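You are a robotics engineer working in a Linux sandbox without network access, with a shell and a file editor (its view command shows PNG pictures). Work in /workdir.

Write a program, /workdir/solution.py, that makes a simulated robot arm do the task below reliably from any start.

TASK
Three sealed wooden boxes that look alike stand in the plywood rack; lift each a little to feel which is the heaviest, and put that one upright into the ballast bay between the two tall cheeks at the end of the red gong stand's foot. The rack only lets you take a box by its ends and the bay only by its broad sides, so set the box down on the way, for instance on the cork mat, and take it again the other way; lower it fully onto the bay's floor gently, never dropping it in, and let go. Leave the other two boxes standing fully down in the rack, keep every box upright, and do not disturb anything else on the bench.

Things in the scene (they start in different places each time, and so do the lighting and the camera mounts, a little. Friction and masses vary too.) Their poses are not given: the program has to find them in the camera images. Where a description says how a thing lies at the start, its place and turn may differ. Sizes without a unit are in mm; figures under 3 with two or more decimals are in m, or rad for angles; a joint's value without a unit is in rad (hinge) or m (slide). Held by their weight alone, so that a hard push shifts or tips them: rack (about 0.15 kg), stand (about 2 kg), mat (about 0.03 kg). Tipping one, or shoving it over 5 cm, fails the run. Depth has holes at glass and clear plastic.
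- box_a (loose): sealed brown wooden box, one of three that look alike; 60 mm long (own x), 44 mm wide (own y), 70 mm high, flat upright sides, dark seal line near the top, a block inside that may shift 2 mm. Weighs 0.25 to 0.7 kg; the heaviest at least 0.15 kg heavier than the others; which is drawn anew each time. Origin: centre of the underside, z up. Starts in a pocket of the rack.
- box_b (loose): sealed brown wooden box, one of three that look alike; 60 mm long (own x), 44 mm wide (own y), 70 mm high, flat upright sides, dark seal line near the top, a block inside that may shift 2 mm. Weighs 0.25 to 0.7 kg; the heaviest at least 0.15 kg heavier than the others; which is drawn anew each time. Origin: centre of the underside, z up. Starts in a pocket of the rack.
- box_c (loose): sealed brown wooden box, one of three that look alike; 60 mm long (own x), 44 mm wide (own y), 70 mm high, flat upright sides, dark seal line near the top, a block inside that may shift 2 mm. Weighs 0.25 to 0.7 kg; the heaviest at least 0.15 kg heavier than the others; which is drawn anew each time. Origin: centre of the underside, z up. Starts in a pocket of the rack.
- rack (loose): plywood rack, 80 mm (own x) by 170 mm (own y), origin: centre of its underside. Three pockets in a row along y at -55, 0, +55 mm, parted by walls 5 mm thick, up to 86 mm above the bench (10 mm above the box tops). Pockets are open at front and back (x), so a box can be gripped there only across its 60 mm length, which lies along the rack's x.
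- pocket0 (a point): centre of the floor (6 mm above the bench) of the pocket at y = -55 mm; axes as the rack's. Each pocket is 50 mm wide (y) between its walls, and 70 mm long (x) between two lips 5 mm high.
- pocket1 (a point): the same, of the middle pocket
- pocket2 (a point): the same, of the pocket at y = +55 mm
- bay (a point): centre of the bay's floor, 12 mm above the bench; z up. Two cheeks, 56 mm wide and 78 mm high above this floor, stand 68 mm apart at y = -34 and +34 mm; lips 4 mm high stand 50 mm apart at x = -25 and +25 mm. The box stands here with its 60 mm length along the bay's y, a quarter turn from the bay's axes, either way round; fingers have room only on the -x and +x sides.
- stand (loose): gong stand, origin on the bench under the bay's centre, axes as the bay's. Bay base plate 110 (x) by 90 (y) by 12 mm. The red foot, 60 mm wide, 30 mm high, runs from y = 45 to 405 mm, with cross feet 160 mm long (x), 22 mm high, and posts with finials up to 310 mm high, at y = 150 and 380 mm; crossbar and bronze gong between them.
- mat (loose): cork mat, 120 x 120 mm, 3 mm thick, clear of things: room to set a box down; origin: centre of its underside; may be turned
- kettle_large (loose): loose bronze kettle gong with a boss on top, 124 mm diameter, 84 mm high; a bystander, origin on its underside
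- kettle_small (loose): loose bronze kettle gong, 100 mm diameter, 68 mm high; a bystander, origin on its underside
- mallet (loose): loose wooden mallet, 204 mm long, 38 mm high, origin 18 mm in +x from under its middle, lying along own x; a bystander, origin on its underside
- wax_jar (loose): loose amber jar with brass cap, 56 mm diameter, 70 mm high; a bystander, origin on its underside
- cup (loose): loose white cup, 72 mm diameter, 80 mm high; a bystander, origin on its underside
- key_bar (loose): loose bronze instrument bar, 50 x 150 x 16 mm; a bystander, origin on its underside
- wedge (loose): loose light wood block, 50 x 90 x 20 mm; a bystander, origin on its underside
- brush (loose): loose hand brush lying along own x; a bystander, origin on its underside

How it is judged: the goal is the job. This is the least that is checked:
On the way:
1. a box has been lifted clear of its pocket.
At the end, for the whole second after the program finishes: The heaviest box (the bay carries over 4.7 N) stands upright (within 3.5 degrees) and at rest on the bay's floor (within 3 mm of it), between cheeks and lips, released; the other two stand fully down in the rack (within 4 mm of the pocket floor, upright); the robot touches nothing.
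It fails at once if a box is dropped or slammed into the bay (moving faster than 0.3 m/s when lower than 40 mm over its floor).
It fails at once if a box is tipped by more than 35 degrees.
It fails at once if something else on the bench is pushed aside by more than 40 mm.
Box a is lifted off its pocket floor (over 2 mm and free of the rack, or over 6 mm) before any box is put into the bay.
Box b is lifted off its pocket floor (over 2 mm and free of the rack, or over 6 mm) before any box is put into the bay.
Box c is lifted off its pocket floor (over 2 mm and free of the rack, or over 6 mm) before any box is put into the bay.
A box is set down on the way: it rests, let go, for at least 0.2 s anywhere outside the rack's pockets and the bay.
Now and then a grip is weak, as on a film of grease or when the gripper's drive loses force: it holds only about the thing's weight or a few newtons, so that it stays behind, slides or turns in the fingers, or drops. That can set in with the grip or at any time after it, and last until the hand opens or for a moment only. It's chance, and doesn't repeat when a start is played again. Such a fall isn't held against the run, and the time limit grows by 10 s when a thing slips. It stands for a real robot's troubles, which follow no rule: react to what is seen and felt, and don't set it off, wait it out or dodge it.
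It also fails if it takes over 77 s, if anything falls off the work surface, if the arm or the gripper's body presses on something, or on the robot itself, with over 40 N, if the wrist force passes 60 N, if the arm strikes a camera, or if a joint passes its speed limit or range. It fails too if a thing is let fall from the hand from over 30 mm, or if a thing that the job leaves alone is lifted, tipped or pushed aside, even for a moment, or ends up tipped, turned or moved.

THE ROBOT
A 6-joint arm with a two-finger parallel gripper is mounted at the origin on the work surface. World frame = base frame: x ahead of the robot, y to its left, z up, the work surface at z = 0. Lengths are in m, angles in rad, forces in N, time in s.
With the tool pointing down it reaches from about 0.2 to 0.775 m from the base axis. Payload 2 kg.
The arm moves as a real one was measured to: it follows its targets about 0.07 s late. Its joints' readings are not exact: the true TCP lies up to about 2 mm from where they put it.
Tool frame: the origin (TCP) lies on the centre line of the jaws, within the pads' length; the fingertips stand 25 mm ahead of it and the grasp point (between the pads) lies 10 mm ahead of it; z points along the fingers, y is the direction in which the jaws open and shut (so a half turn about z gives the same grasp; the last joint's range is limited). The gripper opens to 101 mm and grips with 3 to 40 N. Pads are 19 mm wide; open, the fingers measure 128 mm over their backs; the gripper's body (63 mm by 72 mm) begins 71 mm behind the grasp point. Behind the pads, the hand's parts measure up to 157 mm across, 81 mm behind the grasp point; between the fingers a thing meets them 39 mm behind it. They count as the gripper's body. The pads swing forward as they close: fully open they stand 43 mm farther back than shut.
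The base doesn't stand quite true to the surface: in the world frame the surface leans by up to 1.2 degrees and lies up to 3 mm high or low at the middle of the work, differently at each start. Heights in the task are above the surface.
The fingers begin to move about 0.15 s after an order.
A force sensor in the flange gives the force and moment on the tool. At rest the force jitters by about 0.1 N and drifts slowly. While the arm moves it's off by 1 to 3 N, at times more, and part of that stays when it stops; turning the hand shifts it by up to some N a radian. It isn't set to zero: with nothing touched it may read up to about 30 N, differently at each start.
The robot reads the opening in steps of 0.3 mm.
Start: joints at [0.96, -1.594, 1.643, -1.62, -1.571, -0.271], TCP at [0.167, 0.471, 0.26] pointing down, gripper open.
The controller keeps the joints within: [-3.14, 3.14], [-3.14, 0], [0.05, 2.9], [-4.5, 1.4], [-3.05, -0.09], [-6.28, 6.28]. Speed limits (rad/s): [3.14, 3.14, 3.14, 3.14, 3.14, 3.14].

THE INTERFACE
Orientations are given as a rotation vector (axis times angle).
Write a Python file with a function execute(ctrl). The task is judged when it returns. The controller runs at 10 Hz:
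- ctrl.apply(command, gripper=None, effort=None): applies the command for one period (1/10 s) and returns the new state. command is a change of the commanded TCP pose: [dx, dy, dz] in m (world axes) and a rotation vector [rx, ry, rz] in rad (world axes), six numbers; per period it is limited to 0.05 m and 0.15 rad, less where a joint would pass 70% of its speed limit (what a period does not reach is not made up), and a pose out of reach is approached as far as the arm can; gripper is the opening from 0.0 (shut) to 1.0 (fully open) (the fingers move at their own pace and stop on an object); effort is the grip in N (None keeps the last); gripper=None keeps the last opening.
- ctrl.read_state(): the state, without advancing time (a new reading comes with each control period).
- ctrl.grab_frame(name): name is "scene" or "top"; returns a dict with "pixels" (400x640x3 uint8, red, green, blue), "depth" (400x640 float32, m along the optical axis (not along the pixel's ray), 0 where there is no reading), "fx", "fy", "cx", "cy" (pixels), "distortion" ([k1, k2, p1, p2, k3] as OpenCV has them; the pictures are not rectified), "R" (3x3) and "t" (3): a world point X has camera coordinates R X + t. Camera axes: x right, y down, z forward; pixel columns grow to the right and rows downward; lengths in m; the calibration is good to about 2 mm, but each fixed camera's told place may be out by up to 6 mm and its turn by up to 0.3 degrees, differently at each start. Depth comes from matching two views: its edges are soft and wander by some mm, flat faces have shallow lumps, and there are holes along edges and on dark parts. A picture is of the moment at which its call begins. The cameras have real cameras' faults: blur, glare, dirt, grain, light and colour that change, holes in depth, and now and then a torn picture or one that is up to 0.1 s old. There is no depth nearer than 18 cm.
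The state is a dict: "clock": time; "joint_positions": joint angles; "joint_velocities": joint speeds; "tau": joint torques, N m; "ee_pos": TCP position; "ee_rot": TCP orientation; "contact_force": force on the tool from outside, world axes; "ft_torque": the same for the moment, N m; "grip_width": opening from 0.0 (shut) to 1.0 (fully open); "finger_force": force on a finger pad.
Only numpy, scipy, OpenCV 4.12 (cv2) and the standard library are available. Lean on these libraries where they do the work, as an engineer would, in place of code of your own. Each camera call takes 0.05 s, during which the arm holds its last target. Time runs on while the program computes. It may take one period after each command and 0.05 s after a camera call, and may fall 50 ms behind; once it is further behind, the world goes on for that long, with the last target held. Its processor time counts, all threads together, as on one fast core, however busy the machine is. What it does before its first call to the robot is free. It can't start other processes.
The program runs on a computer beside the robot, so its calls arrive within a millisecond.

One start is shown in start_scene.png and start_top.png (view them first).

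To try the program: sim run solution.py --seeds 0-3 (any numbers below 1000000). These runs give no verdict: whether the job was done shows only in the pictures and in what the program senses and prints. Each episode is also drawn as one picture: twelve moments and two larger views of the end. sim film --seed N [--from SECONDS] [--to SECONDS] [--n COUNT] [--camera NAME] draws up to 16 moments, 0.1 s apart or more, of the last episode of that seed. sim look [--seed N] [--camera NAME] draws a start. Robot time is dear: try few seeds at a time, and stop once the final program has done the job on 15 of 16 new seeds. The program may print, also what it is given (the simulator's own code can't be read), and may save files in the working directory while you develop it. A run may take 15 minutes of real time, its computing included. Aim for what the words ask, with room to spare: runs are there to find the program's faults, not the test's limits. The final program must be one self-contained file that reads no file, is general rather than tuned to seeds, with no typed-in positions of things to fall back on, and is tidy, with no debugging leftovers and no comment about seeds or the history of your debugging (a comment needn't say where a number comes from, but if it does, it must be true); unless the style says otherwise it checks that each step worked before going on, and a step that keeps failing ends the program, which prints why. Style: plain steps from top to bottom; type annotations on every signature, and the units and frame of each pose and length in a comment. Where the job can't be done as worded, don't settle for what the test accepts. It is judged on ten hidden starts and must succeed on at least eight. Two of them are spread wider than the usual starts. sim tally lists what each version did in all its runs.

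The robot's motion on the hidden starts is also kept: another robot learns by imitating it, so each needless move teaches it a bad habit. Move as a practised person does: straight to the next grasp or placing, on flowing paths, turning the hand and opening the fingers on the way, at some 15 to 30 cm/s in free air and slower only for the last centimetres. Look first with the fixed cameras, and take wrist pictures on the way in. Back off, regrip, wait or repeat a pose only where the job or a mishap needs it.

View /workdir/start_scene.png

View /workdir/start_top.png

```bash
cd /workdir; ls -la; sim --help; sim run --help; sim look --help; sim film --help; nproc; python -V; python -c "import matplotlib"
```

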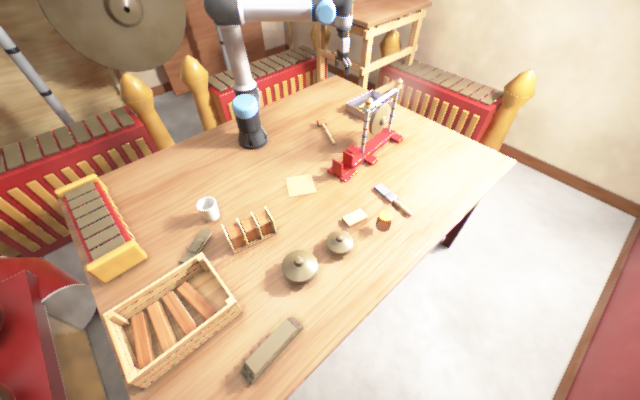

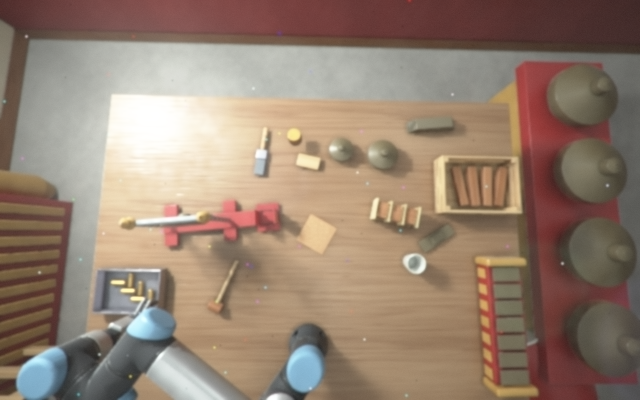

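```text
total 608
drwxr-xr-x  3 agent agent   4096 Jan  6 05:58 .
drwxr-xr-x 23 root  root    4096 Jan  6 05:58 ..
drwxr-xr-x  2 agent agent   4096 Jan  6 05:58 pics
-rw-r--r--  1 agent agent 318473 Jan  1  1970 start_scene.png
-rw-r--r--  1 agent agent 289524 Jan  1  1970 start_top.png
usage: sim [-h] {run,look,film,tally} ...

positional arguments:
  {run,look,film,tally}

options:
  -h, --help            show this help message and exit
usage: sim run [-h] [--seeds SEEDS] [--film] program

positional arguments:
  program

options:
  -h, --help     show this help message and exit
  --seeds SEEDS
  --film
usage: sim look [-h] [--seed SEED] [--camera CAMERA]

options:
  -h, --help       show this help message and exit
  --seed SEED
  --camera CAMERA
usage: sim film [-h] [--seed SEED] [--from START] [--to STOP] [--n N]
                [--camera CAMERA]

options:
  -h, --help       show this help message and exit
  --seed SEED
  --from START
  --to STOP
  --n N
  --camera CAMERA
4
Python 3.13.15
Traceback (most recent call last):
  File "<string>", line 1, in <module>
    import matplotlib
ModuleNotFoundError: No module named 'matplotlib'
```

```bash
cd /workdir; mkdir -p data; cat > grab.py <<'E'
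import numpy as np, pickle, os, time
def execute(ctrl):
    s=ctrl.read_state()
    fr={n:[] for n in('scene','top')}
    for i in range(5):
        for n in fr: fr[n].append(ctrl.grab_frame(n))
    k=len([f for f in os.listdir('/workdir/data') if f.startswith('f')])
    pickle.dump((s,fr),open(f'/workdir/data/f{k}.pkl','wb'))
    print(k,s)
    for n in fr: print({a:b for a,b in fr[n][0].items() if a not in('pixels','depth')})
E
sim run grab.py --seeds 0-7; ls data pics
```

```text
seed 0: ran (1.8 s)
  peaks (forces smoothed over 0.04 s; joint_speed as a share of its limit): {'wrist_N': 0.02, 'joint_speed': 0.0}
  printed:
    2 {'clock': 0.0, 'joint_positions': array([ 0.959688, -1.5939  ,  1.643424, -1.6203  , -1.5708  , -0.271332]), 'joint_velocities': array([ 0.00164217, -0.00089984, -0.0032508 , -0.00120997, -0.00255306,
           -0.0001085 ]), 'tau': array([-2.42164810e-03, -2.17061737e+01, -2.24879587e+01, -2.39705861e+00,
           -2.00606757e-02,  4.25333261e-03]), 'ee_pos': array([0.16663801, 0.47139948, 0.25998207]), 'ee_rot': array([ 2.56503629e+00,  1.81387111e+00, -2.81097292e-05]), 'contact_force': array([  5.51521987,  10.1653247 , -16.99917392]), 'ft_torque': array([ 0.25031738, -0.31958085, -0.10851448]), 'finger_force': 0.0, 'grip_width': 0.9988690476190476}
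    {'fx': 276.77777777777777, 'fy': 276.77777777777777, 'cx': 319.5, 'cy': 199.5, 'distortion': array([0.0016, 0.    , 0.    , 0.    , 0.    ]), 'R': array([[ 0.65620097,  0.75451944,  0.01003542],
           [ 0.5766856 , -0.49287416, -0.65154338],
           [-0.48665595,  0.43333068, -0.758545  ]]), 't': array([-0.32527213, -0.32494503,  1.47396063])}
    {'fx': 293.4666666666667, 'fy': 293.4666666666667, 'cx': 327.0333333333333, 'cy': 193.56666666666666, 'distortion': array([0., 0., 0., 0., 0.]), 'R': array([[-0.00733632, -0.9999314 , -0.00913133],
           [-0.99256594,  0.00839107, -0.1214185 ],
           [ 0.12148679,  0.00817268, -0.9925594 ]]), 't': array([-0.06708696,  0.57481036,  1.11613048])}
seed 1: ran (1.8 s)
  peaks (forces smoothed over 0.04 s; joint_speed as a share of its limit): {'wrist_N': 0.02, 'joint_speed': 0.0}
  printed:
    3 {'clock': 0.0, 'joint_positions': array([ 0.9597  , -1.593888,  1.6434  , -1.620312, -1.5708  , -0.271296]), 'joint_velocities': array([-0.00070269,  0.00055158, -0.00258192, -0.00025302,  0.00347868,
            0.00270568]), 'tau': array([-4.44887698e-01, -2.09105143e+01, -2.25340921e+01, -2.42827200e+00,
           -1.89924709e-02,  1.00976304e-02]), 'ee_pos': array([0.16663966, 0.47141191, 0.25998929]), 'ee_rot': array([2.56506467e+00, 1.81384500e+00, 7.37843394e-06]), 'contact_force': array([  1.39362547, -10.00099832,  -4.39183363]), 'ft_torque': array([-0.0963802 ,  0.04579447, -0.11430833]), 'finger_force': 0.0, 'grip_width': 0.9988690476190476}
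    {'fx': 276.77777777777777, 'fy': 276.77777777777777, 'cx': 319.5, 'cy': 199.5, 'distortion': array([0.0016, 0.    , 0.    , 0.    , 0.    ]), 'R': array([[ 0.67342472,  0.73923879, -0.00501621],
           [ 0.540284  , -0.49679148, -0.67918438],
           [-0.50457145,  0.45466937, -0.73395056]]), 't': array([-0.34325925, -0.30559842,  1.46410145])}
    {'fx': 293.4666666666667, 'fy': 293.4666666666667, 'cx': 327.0333333333333, 'cy': 193.56666666666666, 'distortion': array([0., 0., 0., 0., 0.]), 'R': array([[-2.00711417e-02, -9.99796749e-01, -1.90003795e-03],
           [-9.93218424e-01,  2.01566841e-02, -1.14502712e-01],
           [ 1.14517738e-01, -4.11047474e-04, -9.93421119e-01]]), 't': array([-0.0449944 ,  0.57167036,  1.13980573])}
seed 2: ran (1.8 s)
  peaks (forces smoothed over 0.04 s; joint_speed as a share of its limit): {'wrist_N': 0.02, 'joint_speed': 0.0}
  printed:
    1 {'clock': 0.0, 'joint_positions': array([ 0.959724, -1.593888,  1.643412, -1.6203  , -1.570812, -0.271284]), 'joint_velocities': array([-0.00081009, -0.00138151,  0.00225794,  0.00107861,  0.00190963,
           -0.00291791]), 'tau': array([ 1.05073485e-01, -2.19160011e+01, -2.24752254e+01, -2.38946376e+00,
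           -1.63569044e-02, -7.79436877e-03]), 'ee_pos': array([0.166627  , 0.47140753, 0.25998219]), 'ee_rot': array([ 2.56503795e+00,  1.81384919e+00, -2.17479723e-05]), 'contact_force': array([ -0.41624714,  -3.55604743, -14.6707569 ]), 'ft_torque': array([ 0.12756728,  0.19989822, -0.05019192]), 'finger_force': 0.0, 'grip_width': 0.9988690476190476}
    {'fx': 276.77777777777777, 'fy': 276.77777777777777, 'cx': 319.5, 'cy': 199.5, 'distortion': array([0.0016, 0.    , 0.    , 0.    , 0.    ]), 'R': array([[ 0.65274628,  0.75757388, -0.00202594],
           [ 0.57490928, -0.49709549, -0.64990414],
           [-0.49335748,  0.42305778, -0.76001349]]), 't': array([-0.32205546, -0.34473231,  1.47066621])}
    {'fx': 293.4666666666667, 'fy': 293.4666666666667, 'cx': 327.0333333333333, 'cy': 193.56666666666666, 'distortion': array([0., 0., 0., 0., 0.]), 'R': array([[ 0.01445264, -0.99981271,  0.01287133],
           [-0.99141722, -0.01600169, -0.12975304],
           [ 0.1299347 , -0.01088558, -0.9914628 ]]), 't': array([-0.0786099 ,  0.57488243,  1.13395873])}
seed 3: ran (1.8 s)
  peaks (forces smoothed over 0.04 s; joint_speed as a share of its limit): {'wrist_N': 0.02, 'joint_speed': 0.0}
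  printed:
    0 {'clock': 0.0, 'joint_positions': array([ 0.959712, -1.5939  ,  1.6434  , -1.6203  , -1.570776, -0.271296]), 'joint_velocities': array([-1.45278069e-03,  1.68159791e-03,  6.88160979e-05,  2.15963986e-03,
           -1.05451480e-03, -1.53252819e-03]), 'tau': array([ 5.25011057e-01, -2.20433215e+01, -2.24683619e+01, -2.37252018e+00,
            1.98356375e-02, -1.53839988e-03]), 'ee_pos': array([0.16662515, 0.47141417, 0.25999387]), 'ee_rot': array([-2.56503896e+00, -1.81384991e+00,  5.34311731e-06]), 'contact_force': array([4.89236846, 0.19499667, 0.87618037]), 'ft_torque': array([-0.00167544, -0.06480719, -0.02532703]), 'finger_force': 0.0, 'grip_width': 0.9988690476190476}
    {'fx': 276.77777777777777, 'fy': 276.77777777777777, 'cx': 319.5, 'cy': 199.5, 'distortion': array([0.0016, 0.    , 0.    , 0.    , 0.    ]), 'R': array([[ 0.65367203,  0.75666787,  0.01290787],
           [ 0.58736465, -0.49651126, -0.63912388],
           [-0.4771956 ,  0.42535903, -0.76899548]]), 't': array([-0.3207373 , -0.35510338,  1.46733957])}
    {'fx': 293.4666666666667, 'fy': 293.4666666666667, 'cx': 327.0333333333333, 'cy': 193.56666666666666, 'distortion': array([0., 0., 0., 0., 0.]), 'R': array([[ 0.0235333 , -0.99963662, -0.01314556],
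           [-0.99297358, -0.02184703, -0.11630208],
           [ 0.11597263,  0.01579017, -0.99312689]]), 't': array([-0.05816238,  0.5520346 ,  1.14105616])}
seed 4: ran (1.8 s)
  peaks (forces smoothed over 0.04 s; joint_speed as a share of its limit): {'wrist_N': 0.02, 'joint_speed': 0.0}
  printed:
    5 {'clock': 0.0, 'joint_positions': array([ 0.9597  , -1.593888,  1.643412, -1.620288, -1.5708  , -0.271296]), 'joint_velocities': array([-0.00035216,  0.00090971, -0.00020589, -0.00211017, -0.00076653,
            0.00056627]), 'tau': array([-3.23761332e-01, -2.09637708e+01, -2.25411858e+01, -2.42460021e+00,
           -3.05120213e-02, -5.85856255e-03]), 'ee_pos': array([0.16663315, 0.47140262, 0.25998099]), 'ee_rot': array([ 2.56505475e+00,  1.81383799e+00, -4.58531587e-05]), 'contact_force': array([-12.41945347,  -1.23401831,  -3.64444973]), 'ft_torque': array([ 0.00497336,  0.38576125, -0.12659059]), 'finger_force': 0.0, 'grip_width': 0.9988690476190476}
    {'fx': 276.77777777777777, 'fy': 276.77777777777777, 'cx': 319.5, 'cy': 199.5, 'distortion': array([0.0016, 0.    , 0.    , 0.    , 0.    ]), 'R': array([[ 0.64623496,  0.7629109 , -0.01863714],
           [ 0.55817744, -0.48918419, -0.67017667],
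           [-0.52040208,  0.42268876, -0.74196758]]), 't': array([-0.32288042, -0.29407363,  1.48286495])}
    {'fx': 293.4666666666667, 'fy': 293.4666666666667, 'cx': 327.0333333333333, 'cy': 193.56666666666666, 'distortion': array([0., 0., 0., 0., 0.]), 'R': array([[ 0.01180064, -0.99987186, -0.01081737],
           [-0.9924828 , -0.01039417, -0.12194198],
           [ 0.12181392,  0.01217505, -0.99247828]]), 't': array([-0.0582813 ,  0.57454866,  1.14273371])}
seed 5: ran (1.8 s)
  peaks (forces smoothed over 0.04 s; joint_speed as a share of its limit): {'wrist_N': 0.04, 'joint_speed': 0.0}
  printed:
    4 {'clock': 0.0, 'joint_positions': array([ 0.959712, -1.593912,  1.6434  , -1.620324, -1.570788, -0.27132 ]), 'joint_velocities': array([ 0.00058034,  0.00327285, -0.00179775, -0.00263706,  0.00079493,
           -0.00018078]), 'tau': array([ 2.88381447e-03, -2.19637656e+01, -2.24854791e+01, -2.37913670e+00,
           -3.76836725e-02,  5.06045210e-03]), 'ee_pos': array([0.16663176, 0.47141716, 0.26000205]), 'ee_rot': array([-2.56501650e+00, -1.81388020e+00, -5.42493807e-05]), 'contact_force': array([  2.14523215, -11.89062436,  -2.3904005 ]), 'ft_torque': array([-0.72237453, -0.23093924,  0.48611199]), 'finger_force': 0.0, 'grip_width': 0.9988690476190476}
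    {'fx': 276.77777777777777, 'fy': 276.77777777777777, 'cx': 319.5, 'cy': 199.5, 'distortion': array([0.0016, 0.    , 0.    , 0.    , 0.    ]), 'R': array([[ 0.65915922,  0.75159232,  0.02486178],
           [ 0.57474674, -0.48219164, -0.6611788 ],
           [-0.48494877,  0.45011133, -0.7498163 ]]), 't': array([-0.33426202, -0.33395526,  1.46863234])}
    {'fx': 293.4666666666667, 'fy': 293.4666666666667, 'cx': 327.0333333333333, 'cy': 193.56666666666666, 'distortion': array([0., 0., 0., 0., 0.]), 'R': array([[-1.61407305e-02, -9.99869728e-01, -6.00421137e-05],
           [-9.93016582e-01,  1.60371199e-02, -1.16879763e-01],
           [ 1.16865500e-01, -1.82690193e-03, -9.93146071e-01]]), 't': array([-0.05892305,  0.56360341,  1.12768144])}
seed 6: ran (1.8 s)
  peaks (forces smoothed over 0.04 s; joint_speed as a share of its limit): {'wrist_N': 0.02, 'joint_speed': 0.0}
  printed:
    7 {'clock': 0.0, 'joint_positions': array([ 0.959688, -1.593912,  1.6434  , -1.6203  , -1.570812, -0.271284]), 'joint_velocities': array([-0.00173869,  0.00288391,  0.00022677, -0.00206168, -0.00075503,
            0.00093416]), 'tau': array([-3.86208578e-01, -2.11433455e+01, -2.25264406e+01, -2.40721653e+00,
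           -2.06010649e-02,  4.85143852e-03]), 'ee_pos': array([0.16664489, 0.47140285, 0.25999965]), 'ee_rot': array([2.56508052e+00, 1.81381004e+00, 3.14829797e-05]), 'contact_force': array([-5.12670144, 13.66554442,  1.48526576]), 'ft_torque': array([0.35833635, 0.11268223, 0.10625699]), 'finger_force': 0.0, 'grip_width': 0.9988690476190476}
    {'fx': 276.77777777777777, 'fy': 276.77777777777777, 'cx': 319.5, 'cy': 199.5, 'distortion': array([0.0016, 0.    , 0.    , 0.    , 0.    ]), 'R': array([[ 0.66643188,  0.7455559 , -0.00386684],
           [ 0.55588042, -0.50032915, -0.66382807],
           [-0.49685563,  0.44024669, -0.74787522]]), 't': array([-0.3394435 , -0.3097374 ,  1.47719035])}
    {'fx': 293.4666666666667, 'fy': 293.4666666666667, 'cx': 327.0333333333333, 'cy': 193.56666666666666, 'distortion': array([0., 0., 0., 0., 0.]), 'R': array([[ 1.27087988e-02, -9.99919007e-01, -6.81979405e-04],
           [-9.95719603e-01, -1.25929756e-02, -9.15635832e-02],
           [ 9.15475791e-02,  1.84272342e-03, -9.95798998e-01]]), 't': array([-0.08081181,  0.57688546,  1.14484275])}
seed 7: ran (1.8 s)
  peaks (forces smoothed over 0.04 s; joint_speed as a share of its limit): {'wrist_N': 0.02, 'joint_speed': 0.0}
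  printed:
    6 {'clock': 0.0, 'joint_positions': array([ 0.959688, -1.593888,  1.6434  , -1.620324, -1.570788, -0.271308]), 'joint_velocities': array([-1.00263718e-03,  4.16001334e-04,  3.38046913e-05, -5.61315126e-04,
            2.91080058e-03, -2.17712009e-03]), 'tau': array([ 2.61521120e-01, -2.21324895e+01, -2.24688168e+01, -2.35564683e+00,
           -1.86296261e-02, -1.50100967e-02]), 'ee_pos': array([0.16664441, 0.47141507, 0.25999049]), 'ee_rot': array([-2.56505576e+00, -1.81383870e+00, -1.87618445e-05]), 'contact_force': array([ 2.89923204, -9.57163577,  1.00814745]), 'ft_torque': array([-0.19535323, -0.06629671, -0.00403445]), 'finger_force': 0.0, 'grip_width': 0.9988690476190476}
    {'fx': 276.77777777777777, 'fy': 276.77777777777777, 'cx': 319.5, 'cy': 199.5, 'distortion': array([0.0016, 0.    , 0.    , 0.    , 0.    ]), 'R': array([[ 0.68726525,  0.72640444, -0.00175301],
           [ 0.54496954, -0.51719879, -0.65993456],
           [-0.48028604,  0.45259475, -0.75132104]]), 't': array([-0.33970463, -0.32347374,  1.44524921])}
    {'fx': 293.4666666666667, 'fy': 293.4666666666667, 'cx': 327.0333333333333, 'cy': 193.56666666666666, 'distortion': array([0., 0., 0., 0., 0.]), 'R': array([[ 0.02988235, -0.99913756, -0.02883006],
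           [-0.98919814, -0.02541948, -0.14436371],
           [ 0.14350637,  0.03283257, -0.98910462]]), 't': array([-0.06388544,  0.56598541,  1.11143555])}
8 run
data:
f0.pkl
f1.pkl
f2.pkl
f3.pkl
f4.pkl
f5.pkl
f6.pkl
f7.pkl

pics:
```

```bash
cd /workdir; cd data; i=0; for k in 2 3 1 0 5 4 7 6; do mv f$k.pkl s$i.pkl; i=$((i+1)); done; cd ..
cat > v1.py <<'E'
import pickle,numpy as np,cv2
for n in('top','scene'):
    ims=[pickle.load(open(f'data/s{i}.pkl','rb'))[1][n][0]['pixels'][:,:,::-1] for i in range(8)]
    cv2.imwrite(f'all_{n}.png',np.vstack([np.hstack(ims[i:i+2]) for i in (0,2,4,6)]))
E
python v1.py
```

View /workdir/all_top.png

View /workdir/all_scene.png

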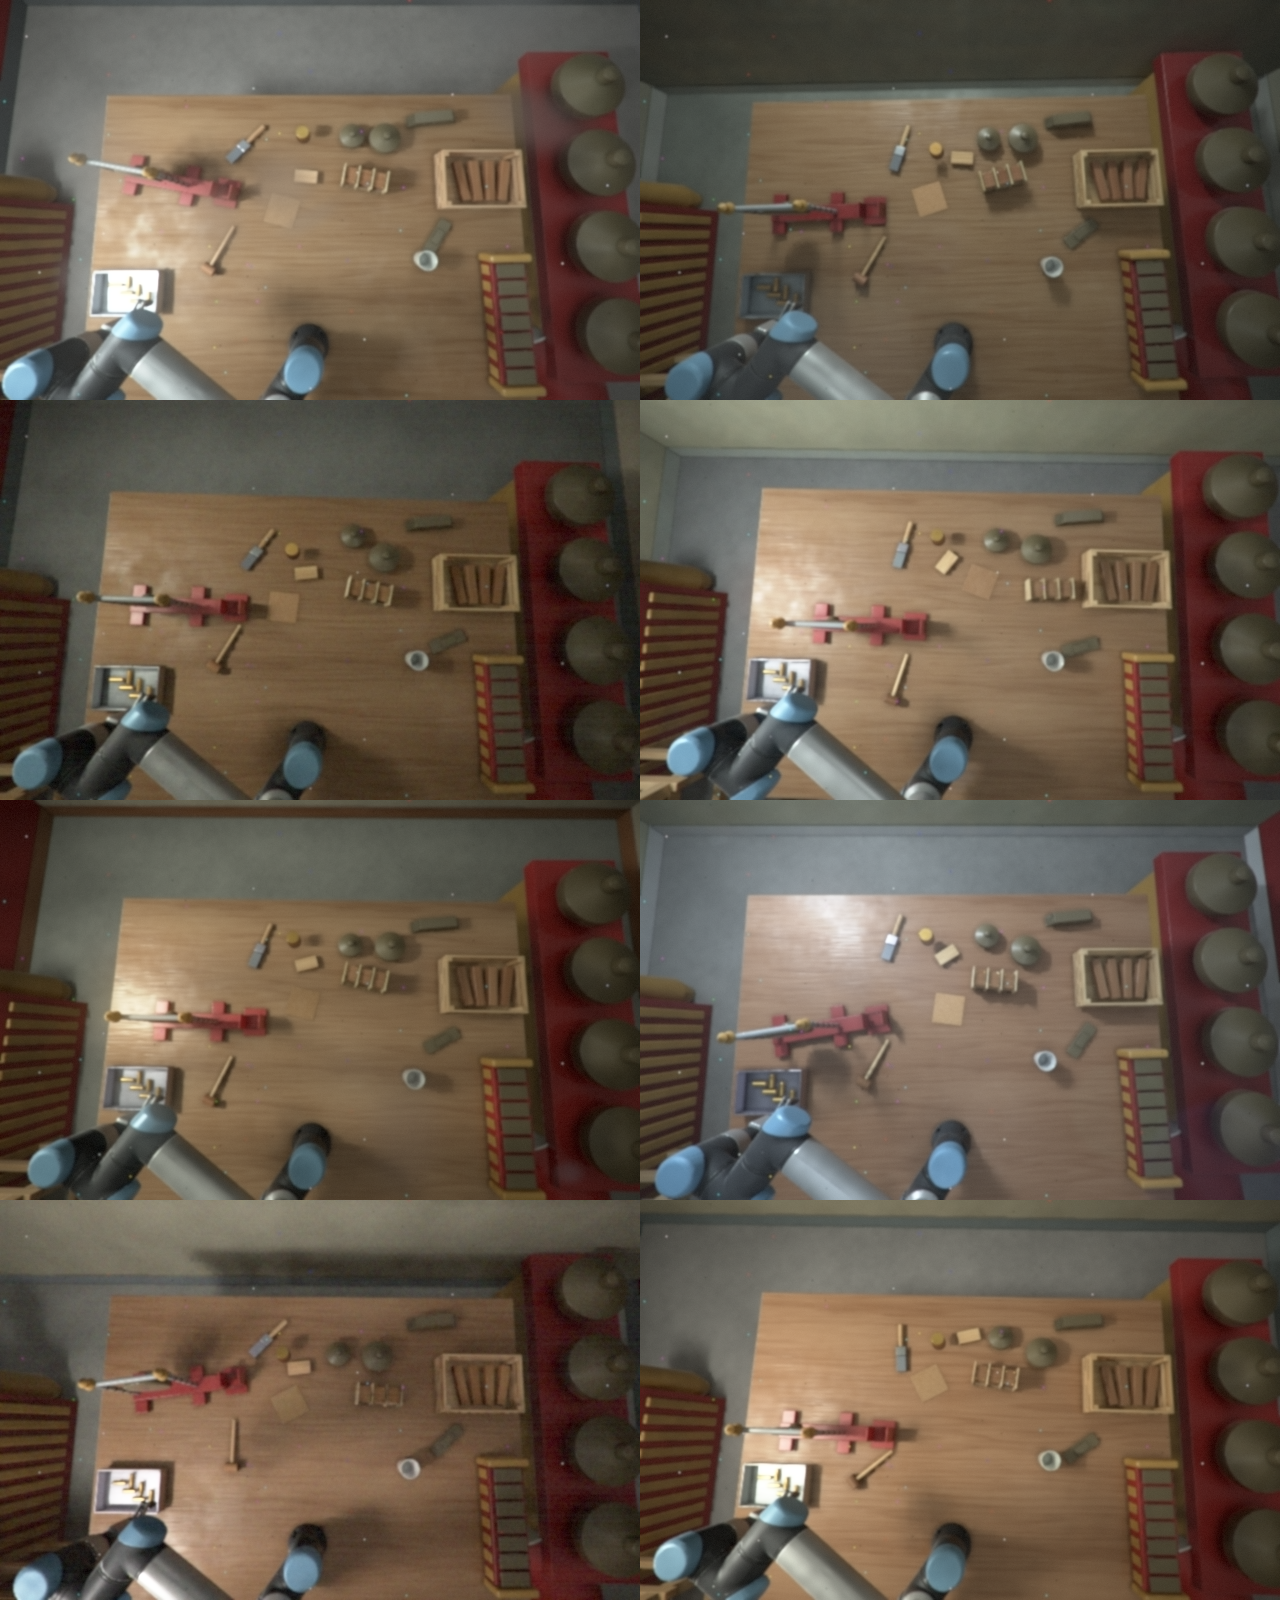

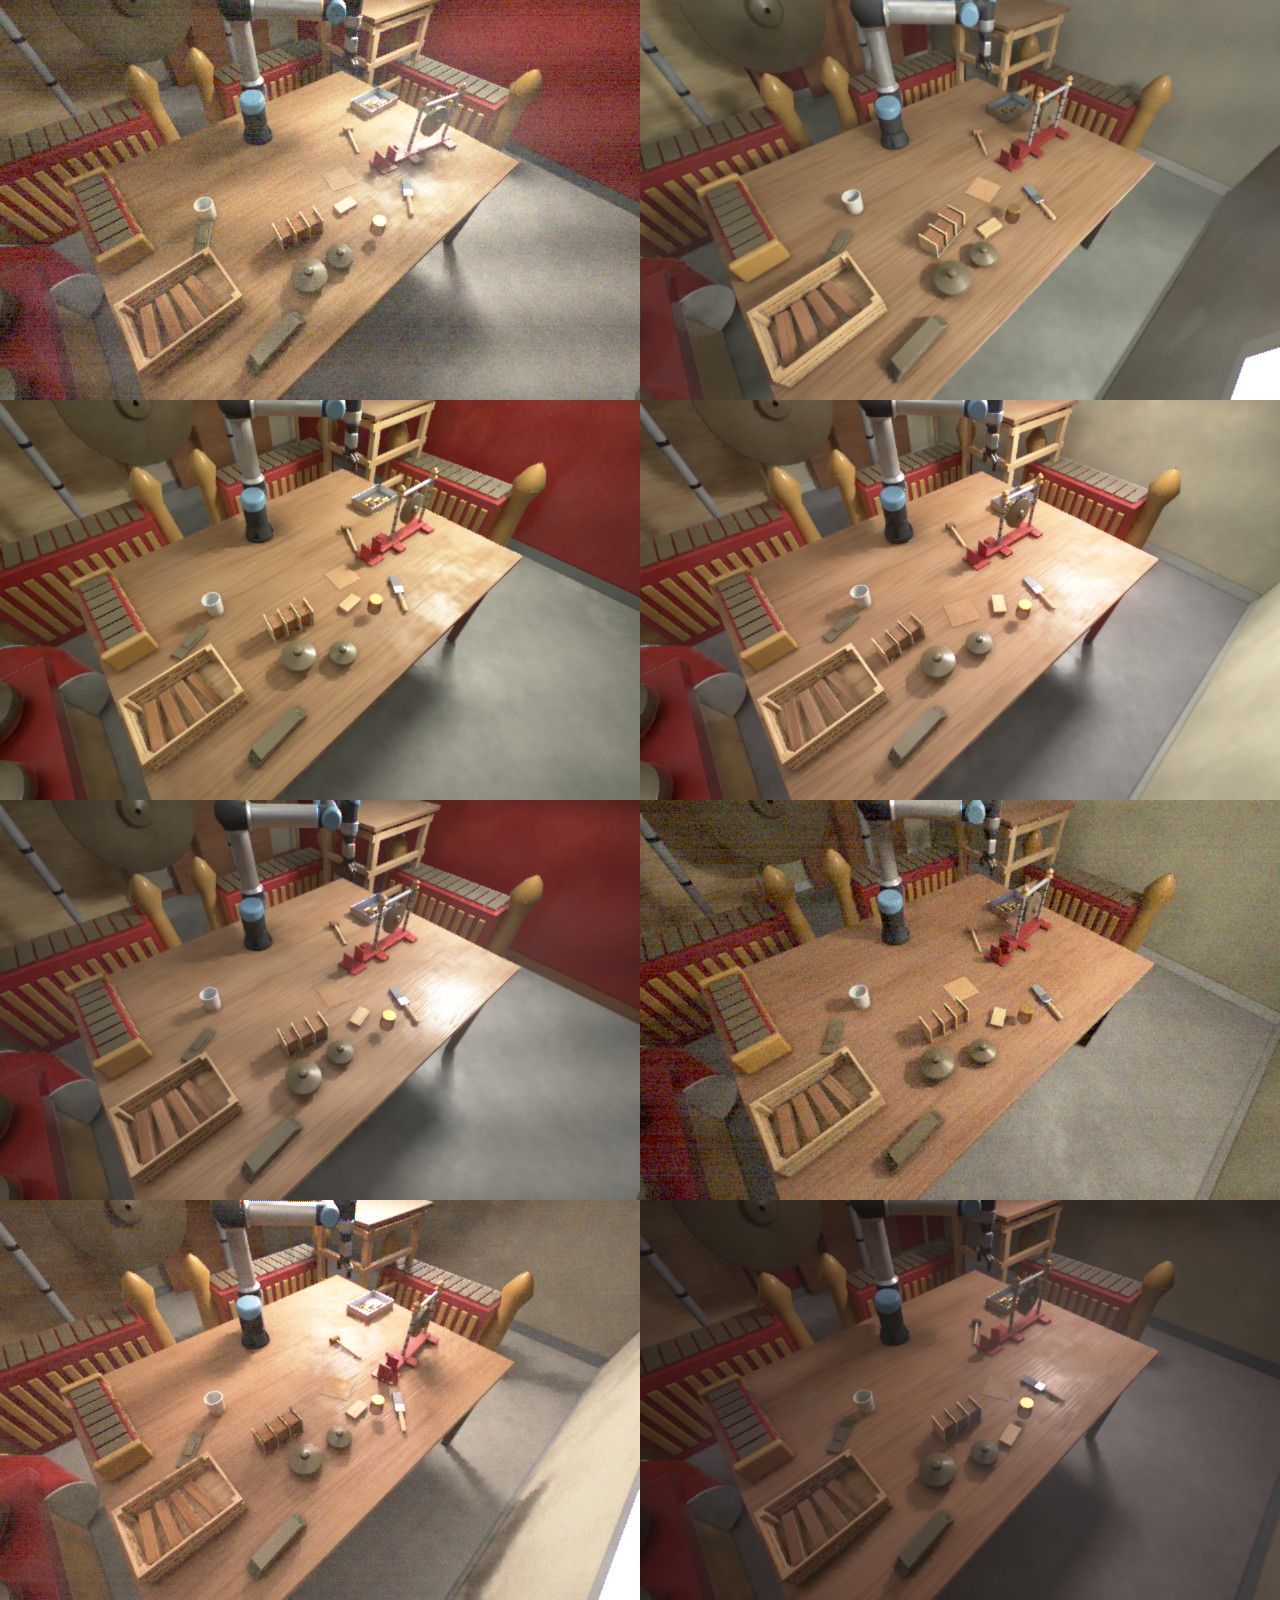

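```bash
cd /workdir; cat > lib.py <<'E'
import pickle,numpy as np,cv2,warnings
warnings.simplefilter('ignore')
def load(i): return pickle.load(open(f'data/s{i}.pkl','rb'))[1]
def fuse(fr):
    f=dict(fr[0]); d=np.stack([x['depth'] for x in fr]); d[d==0]=np.nan
    f['depth']=np.nanmean(d,0); f['pixels']=np.mean([x['pixels'] for x in fr],0).astype(np.float32); return f
def cloud(f):
    v,u=np.mgrid[:400,:640]
    K=np.array([[f['fx'],0,f['cx']],[0,f['fy'],f['cy']],[0,0,1]])
    n=cv2.undistortPoints(np.stack([u,v],-1).reshape(-1,1,2).astype(float),K,f['distortion']).reshape(400,640,2)
    P=np.dstack([n,np.ones((400,640))])*f['depth'][...,None]
    return (P-f['t'])@f['R']
def plane(P):
    Q=P[(P[...,0]>.2)&(P[...,0]<.75)&(abs(P[...,1])<.5)&(abs(P[...,2])<.04)]
    A=np.c_[Q[:,:2],np.ones(len(Q))]; m=np.ones(len(Q),bool)
    for th in(.02,.01,.006,.005):
        c=np.linalg.lstsq(A[m],Q[m,2])[0]; r=Q[:,2]-A@c; m=abs(r)<th
    return c,r[m].std()
E
cat > v2.py <<'E'
from lib import *
rows=[]
for i in range(8):
  F=load(i); row=[]
  for n in('top','scene'):
    f=fuse(F[n]);P=cloud(f);c,s=plane(P)
    print(i,n,c.round(4),'z mid',(c@[.45,0,1]).round(4),s.round(4),'temporal',np.median(abs(F[n][0]['depth']-F[n][1]['depth'])),-f['R'].T@f['t'])
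    h=P[...,2]-P[...,0]*c[0]-P[...,1]*c[1]-c[2]
    im=cv2.applyColorMap(np.clip((np.nan_to_num(h)+.01)/.11*255,0,255).astype(np.uint8),cv2.COLORMAP_TURBO); im[np.isnan(h)]=0
    sl=(slice(140,260),slice(110,430)) if n=='top' else (slice(130,270),slice(200,440))
    row.append(np.vstack([cv2.resize(a[sl],None,fx=5,fy=5,interpolation=cv2.INTER_NEAREST) for a in(f['pixels'][...,::-1].astype(np.uint8),im)]))
    cv2.imwrite(f'c_{n}{i}.png',row[-1])
E
python v2.py
```

View /workdir/c_top1.png

View /workdir/c_scene1.png

```text
0 top [-0.0013  0.0126  0.0076] z mid 0.0071 0.0021 temporal 0.005995512 [ 0.4344499  -0.08102742  1.17700582]
0 scene [-0.0049  0.0151  0.0123] z mid 0.01 0.0018 temporal 0.006210983 [ 1.11814671 -0.55344522  0.90961392]
1 top [-0.0181  0.0041  0.0091] z mid 0.001 0.0021 temporal 0.0057367086 [ 0.43636247 -0.05603971  1.19767939]
1 scene [-0.0159  0.0029  0.0061] z mid -0.001 0.0018 temporal 0.005515635 [ 1.13501298 -0.56375022  0.86529854]
2 top [0.0062 0.0147 0.003 ] z mid 0.0058 0.0021 temporal 0.0064218044 [ 0.42374387 -0.05705229  1.19988245]
2 scene [ 0.0042  0.0193 -0.0021] z mid -0.0002 0.0018 temporal 0.00619787 [ 1.13397449 -0.54956085  0.89303075]
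3 top [ 0.0185  0.0023 -0.0071] z mid 0.0012 0.0021 temporal 0.005936742 [ 0.41719325 -0.0640984   1.19665175]
3 scene [ 0.0217  0.0036 -0.0188] z mid -0.009 0.0018 temporal 0.0060058236 [ 1.11844017 -0.55776736  0.90556248]
4 top [-0.0143 -0.0036  0.0042] z mid -0.0022 0.0022 temporal 0.0065099 [ 0.43171655 -0.06621471  1.20356954]
4 scene [-0.0142 -0.0022  0.0184] z mid 0.012 0.0018 temporal 0.0062090755 [ 1.14448789 -0.52431753  0.89713886]
5 top [-0.0004  0.0175 -0.0059] z mid -0.0061 0.0021 temporal 0.0061780214 [ 0.42692942 -0.06589378  1.18582269]
5 scene [-0.0023  0.0154  0.0046] z mid 0.0035 0.0018 temporal 0.0061573684 [ 1.12448304 -0.57084972  0.88871067]
6 top [-0.0136 -0.0007  0.0091] z mid 0.0029 0.0021 temporal 0.005749941 [ 0.4706356  -0.07565019  1.19279985]
6 scene [-0.0114  0.004   0.0105] z mid 0.0054 0.0018 temporal 0.0057202578 [ 1.13234326 -0.5522247   0.8978291 ]
7 top [ 0.0123  0.0154 -0.0084] z mid -0.0029 0.0021 temporal 0.006102085 [ 0.40228269 -0.08593458  1.17919197]
7 scene [0.0051 0.0173 0.0029] z mid 0.0052 0.0017 temporal 0.006107092 [ 1.10388354 -0.57464948  0.87177914]
```

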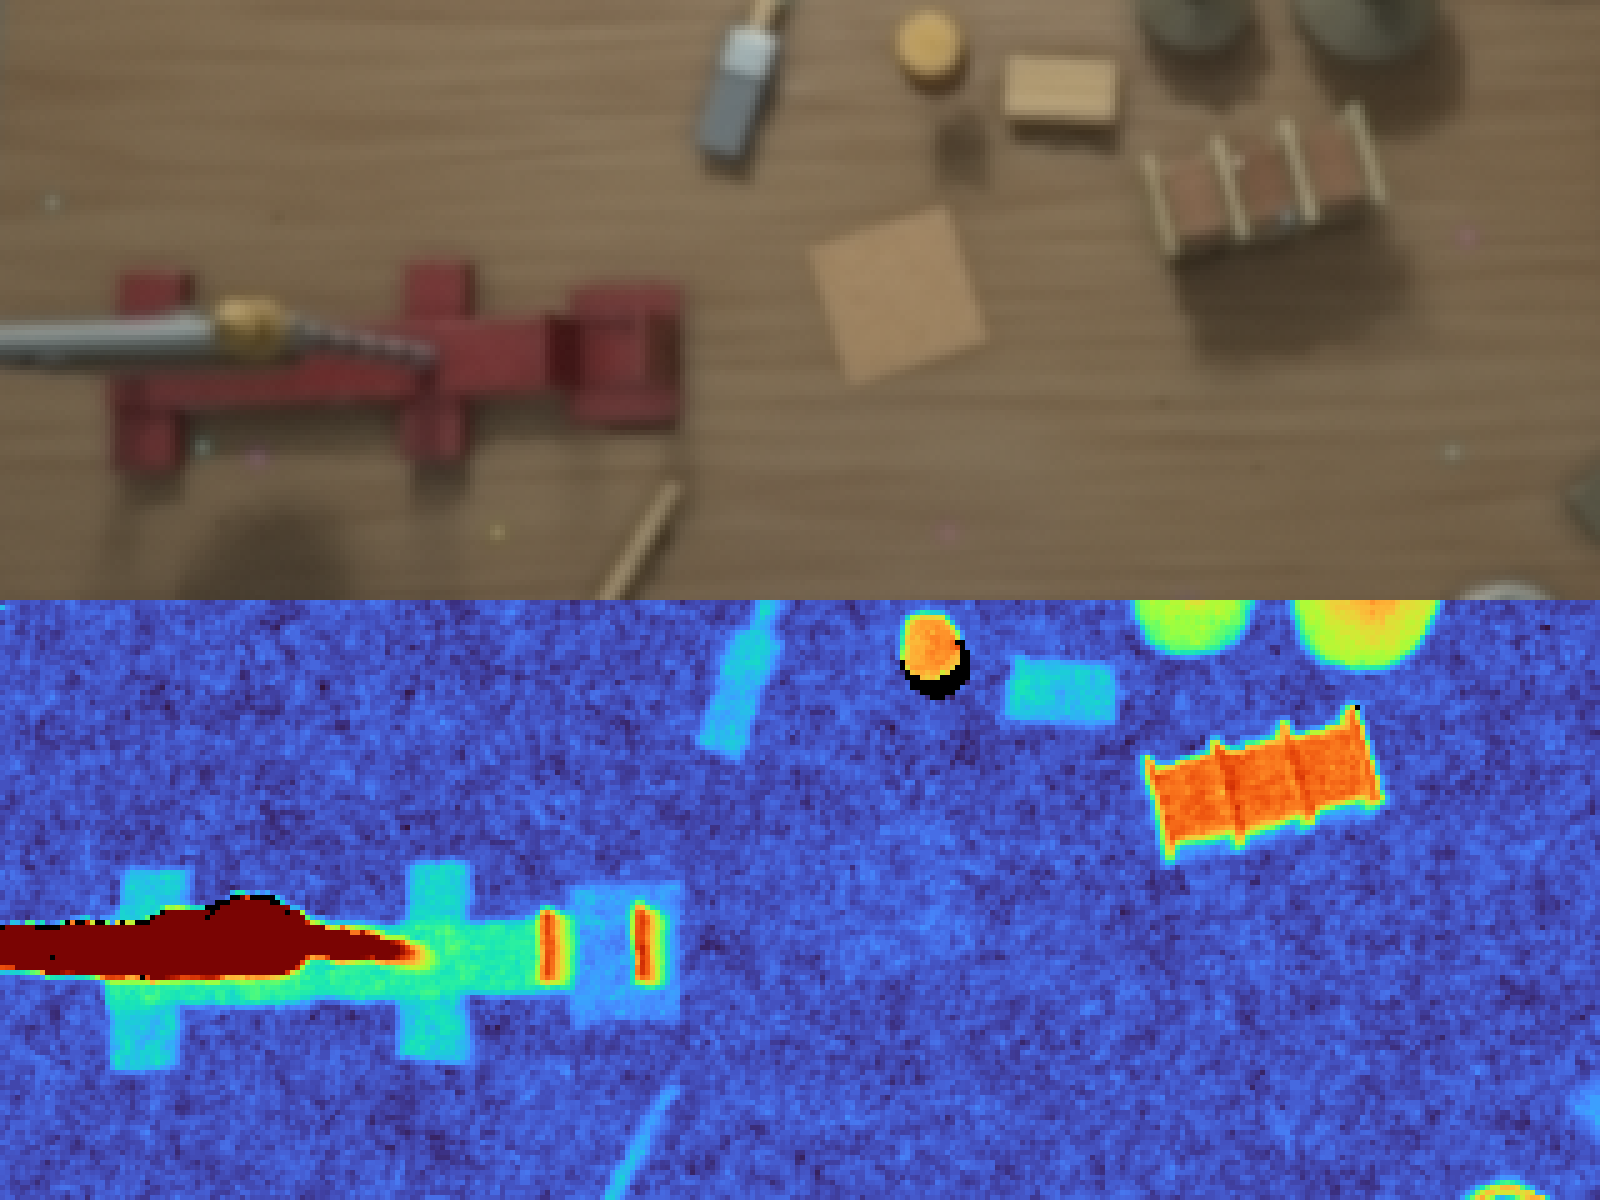

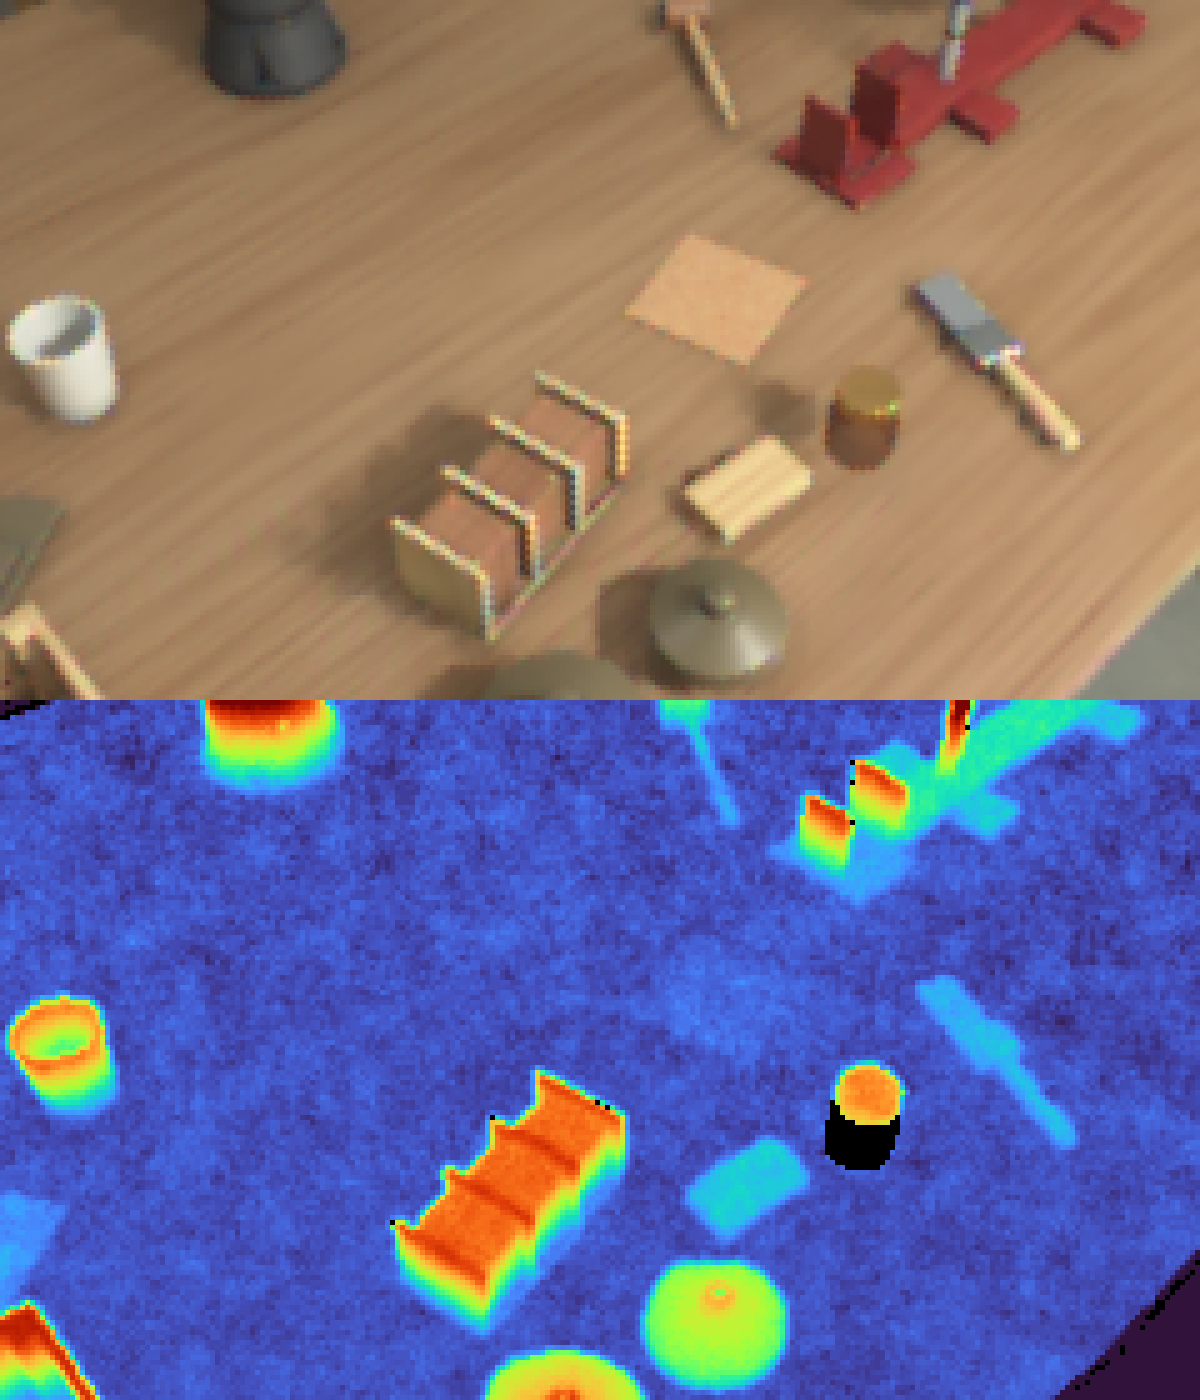

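```bash
cd /workdir; cat > v3.py <<'E'
from lib import *
rows=[]
for i in (1,3,6):
  F=load(i); row=[]
  for n in('top','scene'):
    f=fuse(F[n]);P=cloud(f);c,s=plane(P)
    h=P[...,2]-P[...,0]*c[0]-P[...,1]*c[1]-c[2]
    m=(np.hypot(P[...,0],P[...,1])<.13)&(h<.3)
    Q=P[m];H=h[m]
    a=np.full((500,400,3),255,np.uint8);b=a.copy()
    col=cv2.applyColorMap(np.clip(H/.25*255,0,255).astype(np.uint8)[:,None],cv2.COLORMAP_TURBO)[:,0]
    for q,hh,cc in zip(Q,H,col):
        cv2.circle(a,(int(200-q[1]*1600),int(250-q[0]*1600)),1,cc.tolist(),-1)
        cv2.circle(b,(int(np.hypot(q[0],q[1])*3000),int(480-hh*1600)),1,cc.tolist(),-1)
    cv2.drawMarker(a,(200,250),(0,0,0))
    for r in range(0,130,10): cv2.line(b,(r*3,0),(r*3,500),(200,200,200))
    row+=[a,b]
  rows.append(np.hstack(row))
cv2.imwrite('o.png',np.vstack(rows))
F=load(1)
a=cv2.resize(fuse(F['top'])['pixels'][300:400,260:360,::-1],None,fx=7,fy=7,interpolation=cv2.INTER_CUBIC)
b=cv2.resize(fuse(F['scene'])['pixels'][0:175,200:400,::-1],None,fx=4,fy=4,interpolation=cv2.INTER_CUBIC)
cv2.imwrite('o2.png',np.hstack([a,b]))
E
python v3.py
```

View /workdir/o.png

View /workdir/o2.png

```text
[ WARN:0@1.956] global loadsave.cpp:1063 imwrite_ Unsupported depth image for selected encoder is fallbacked to CV_8U.
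```

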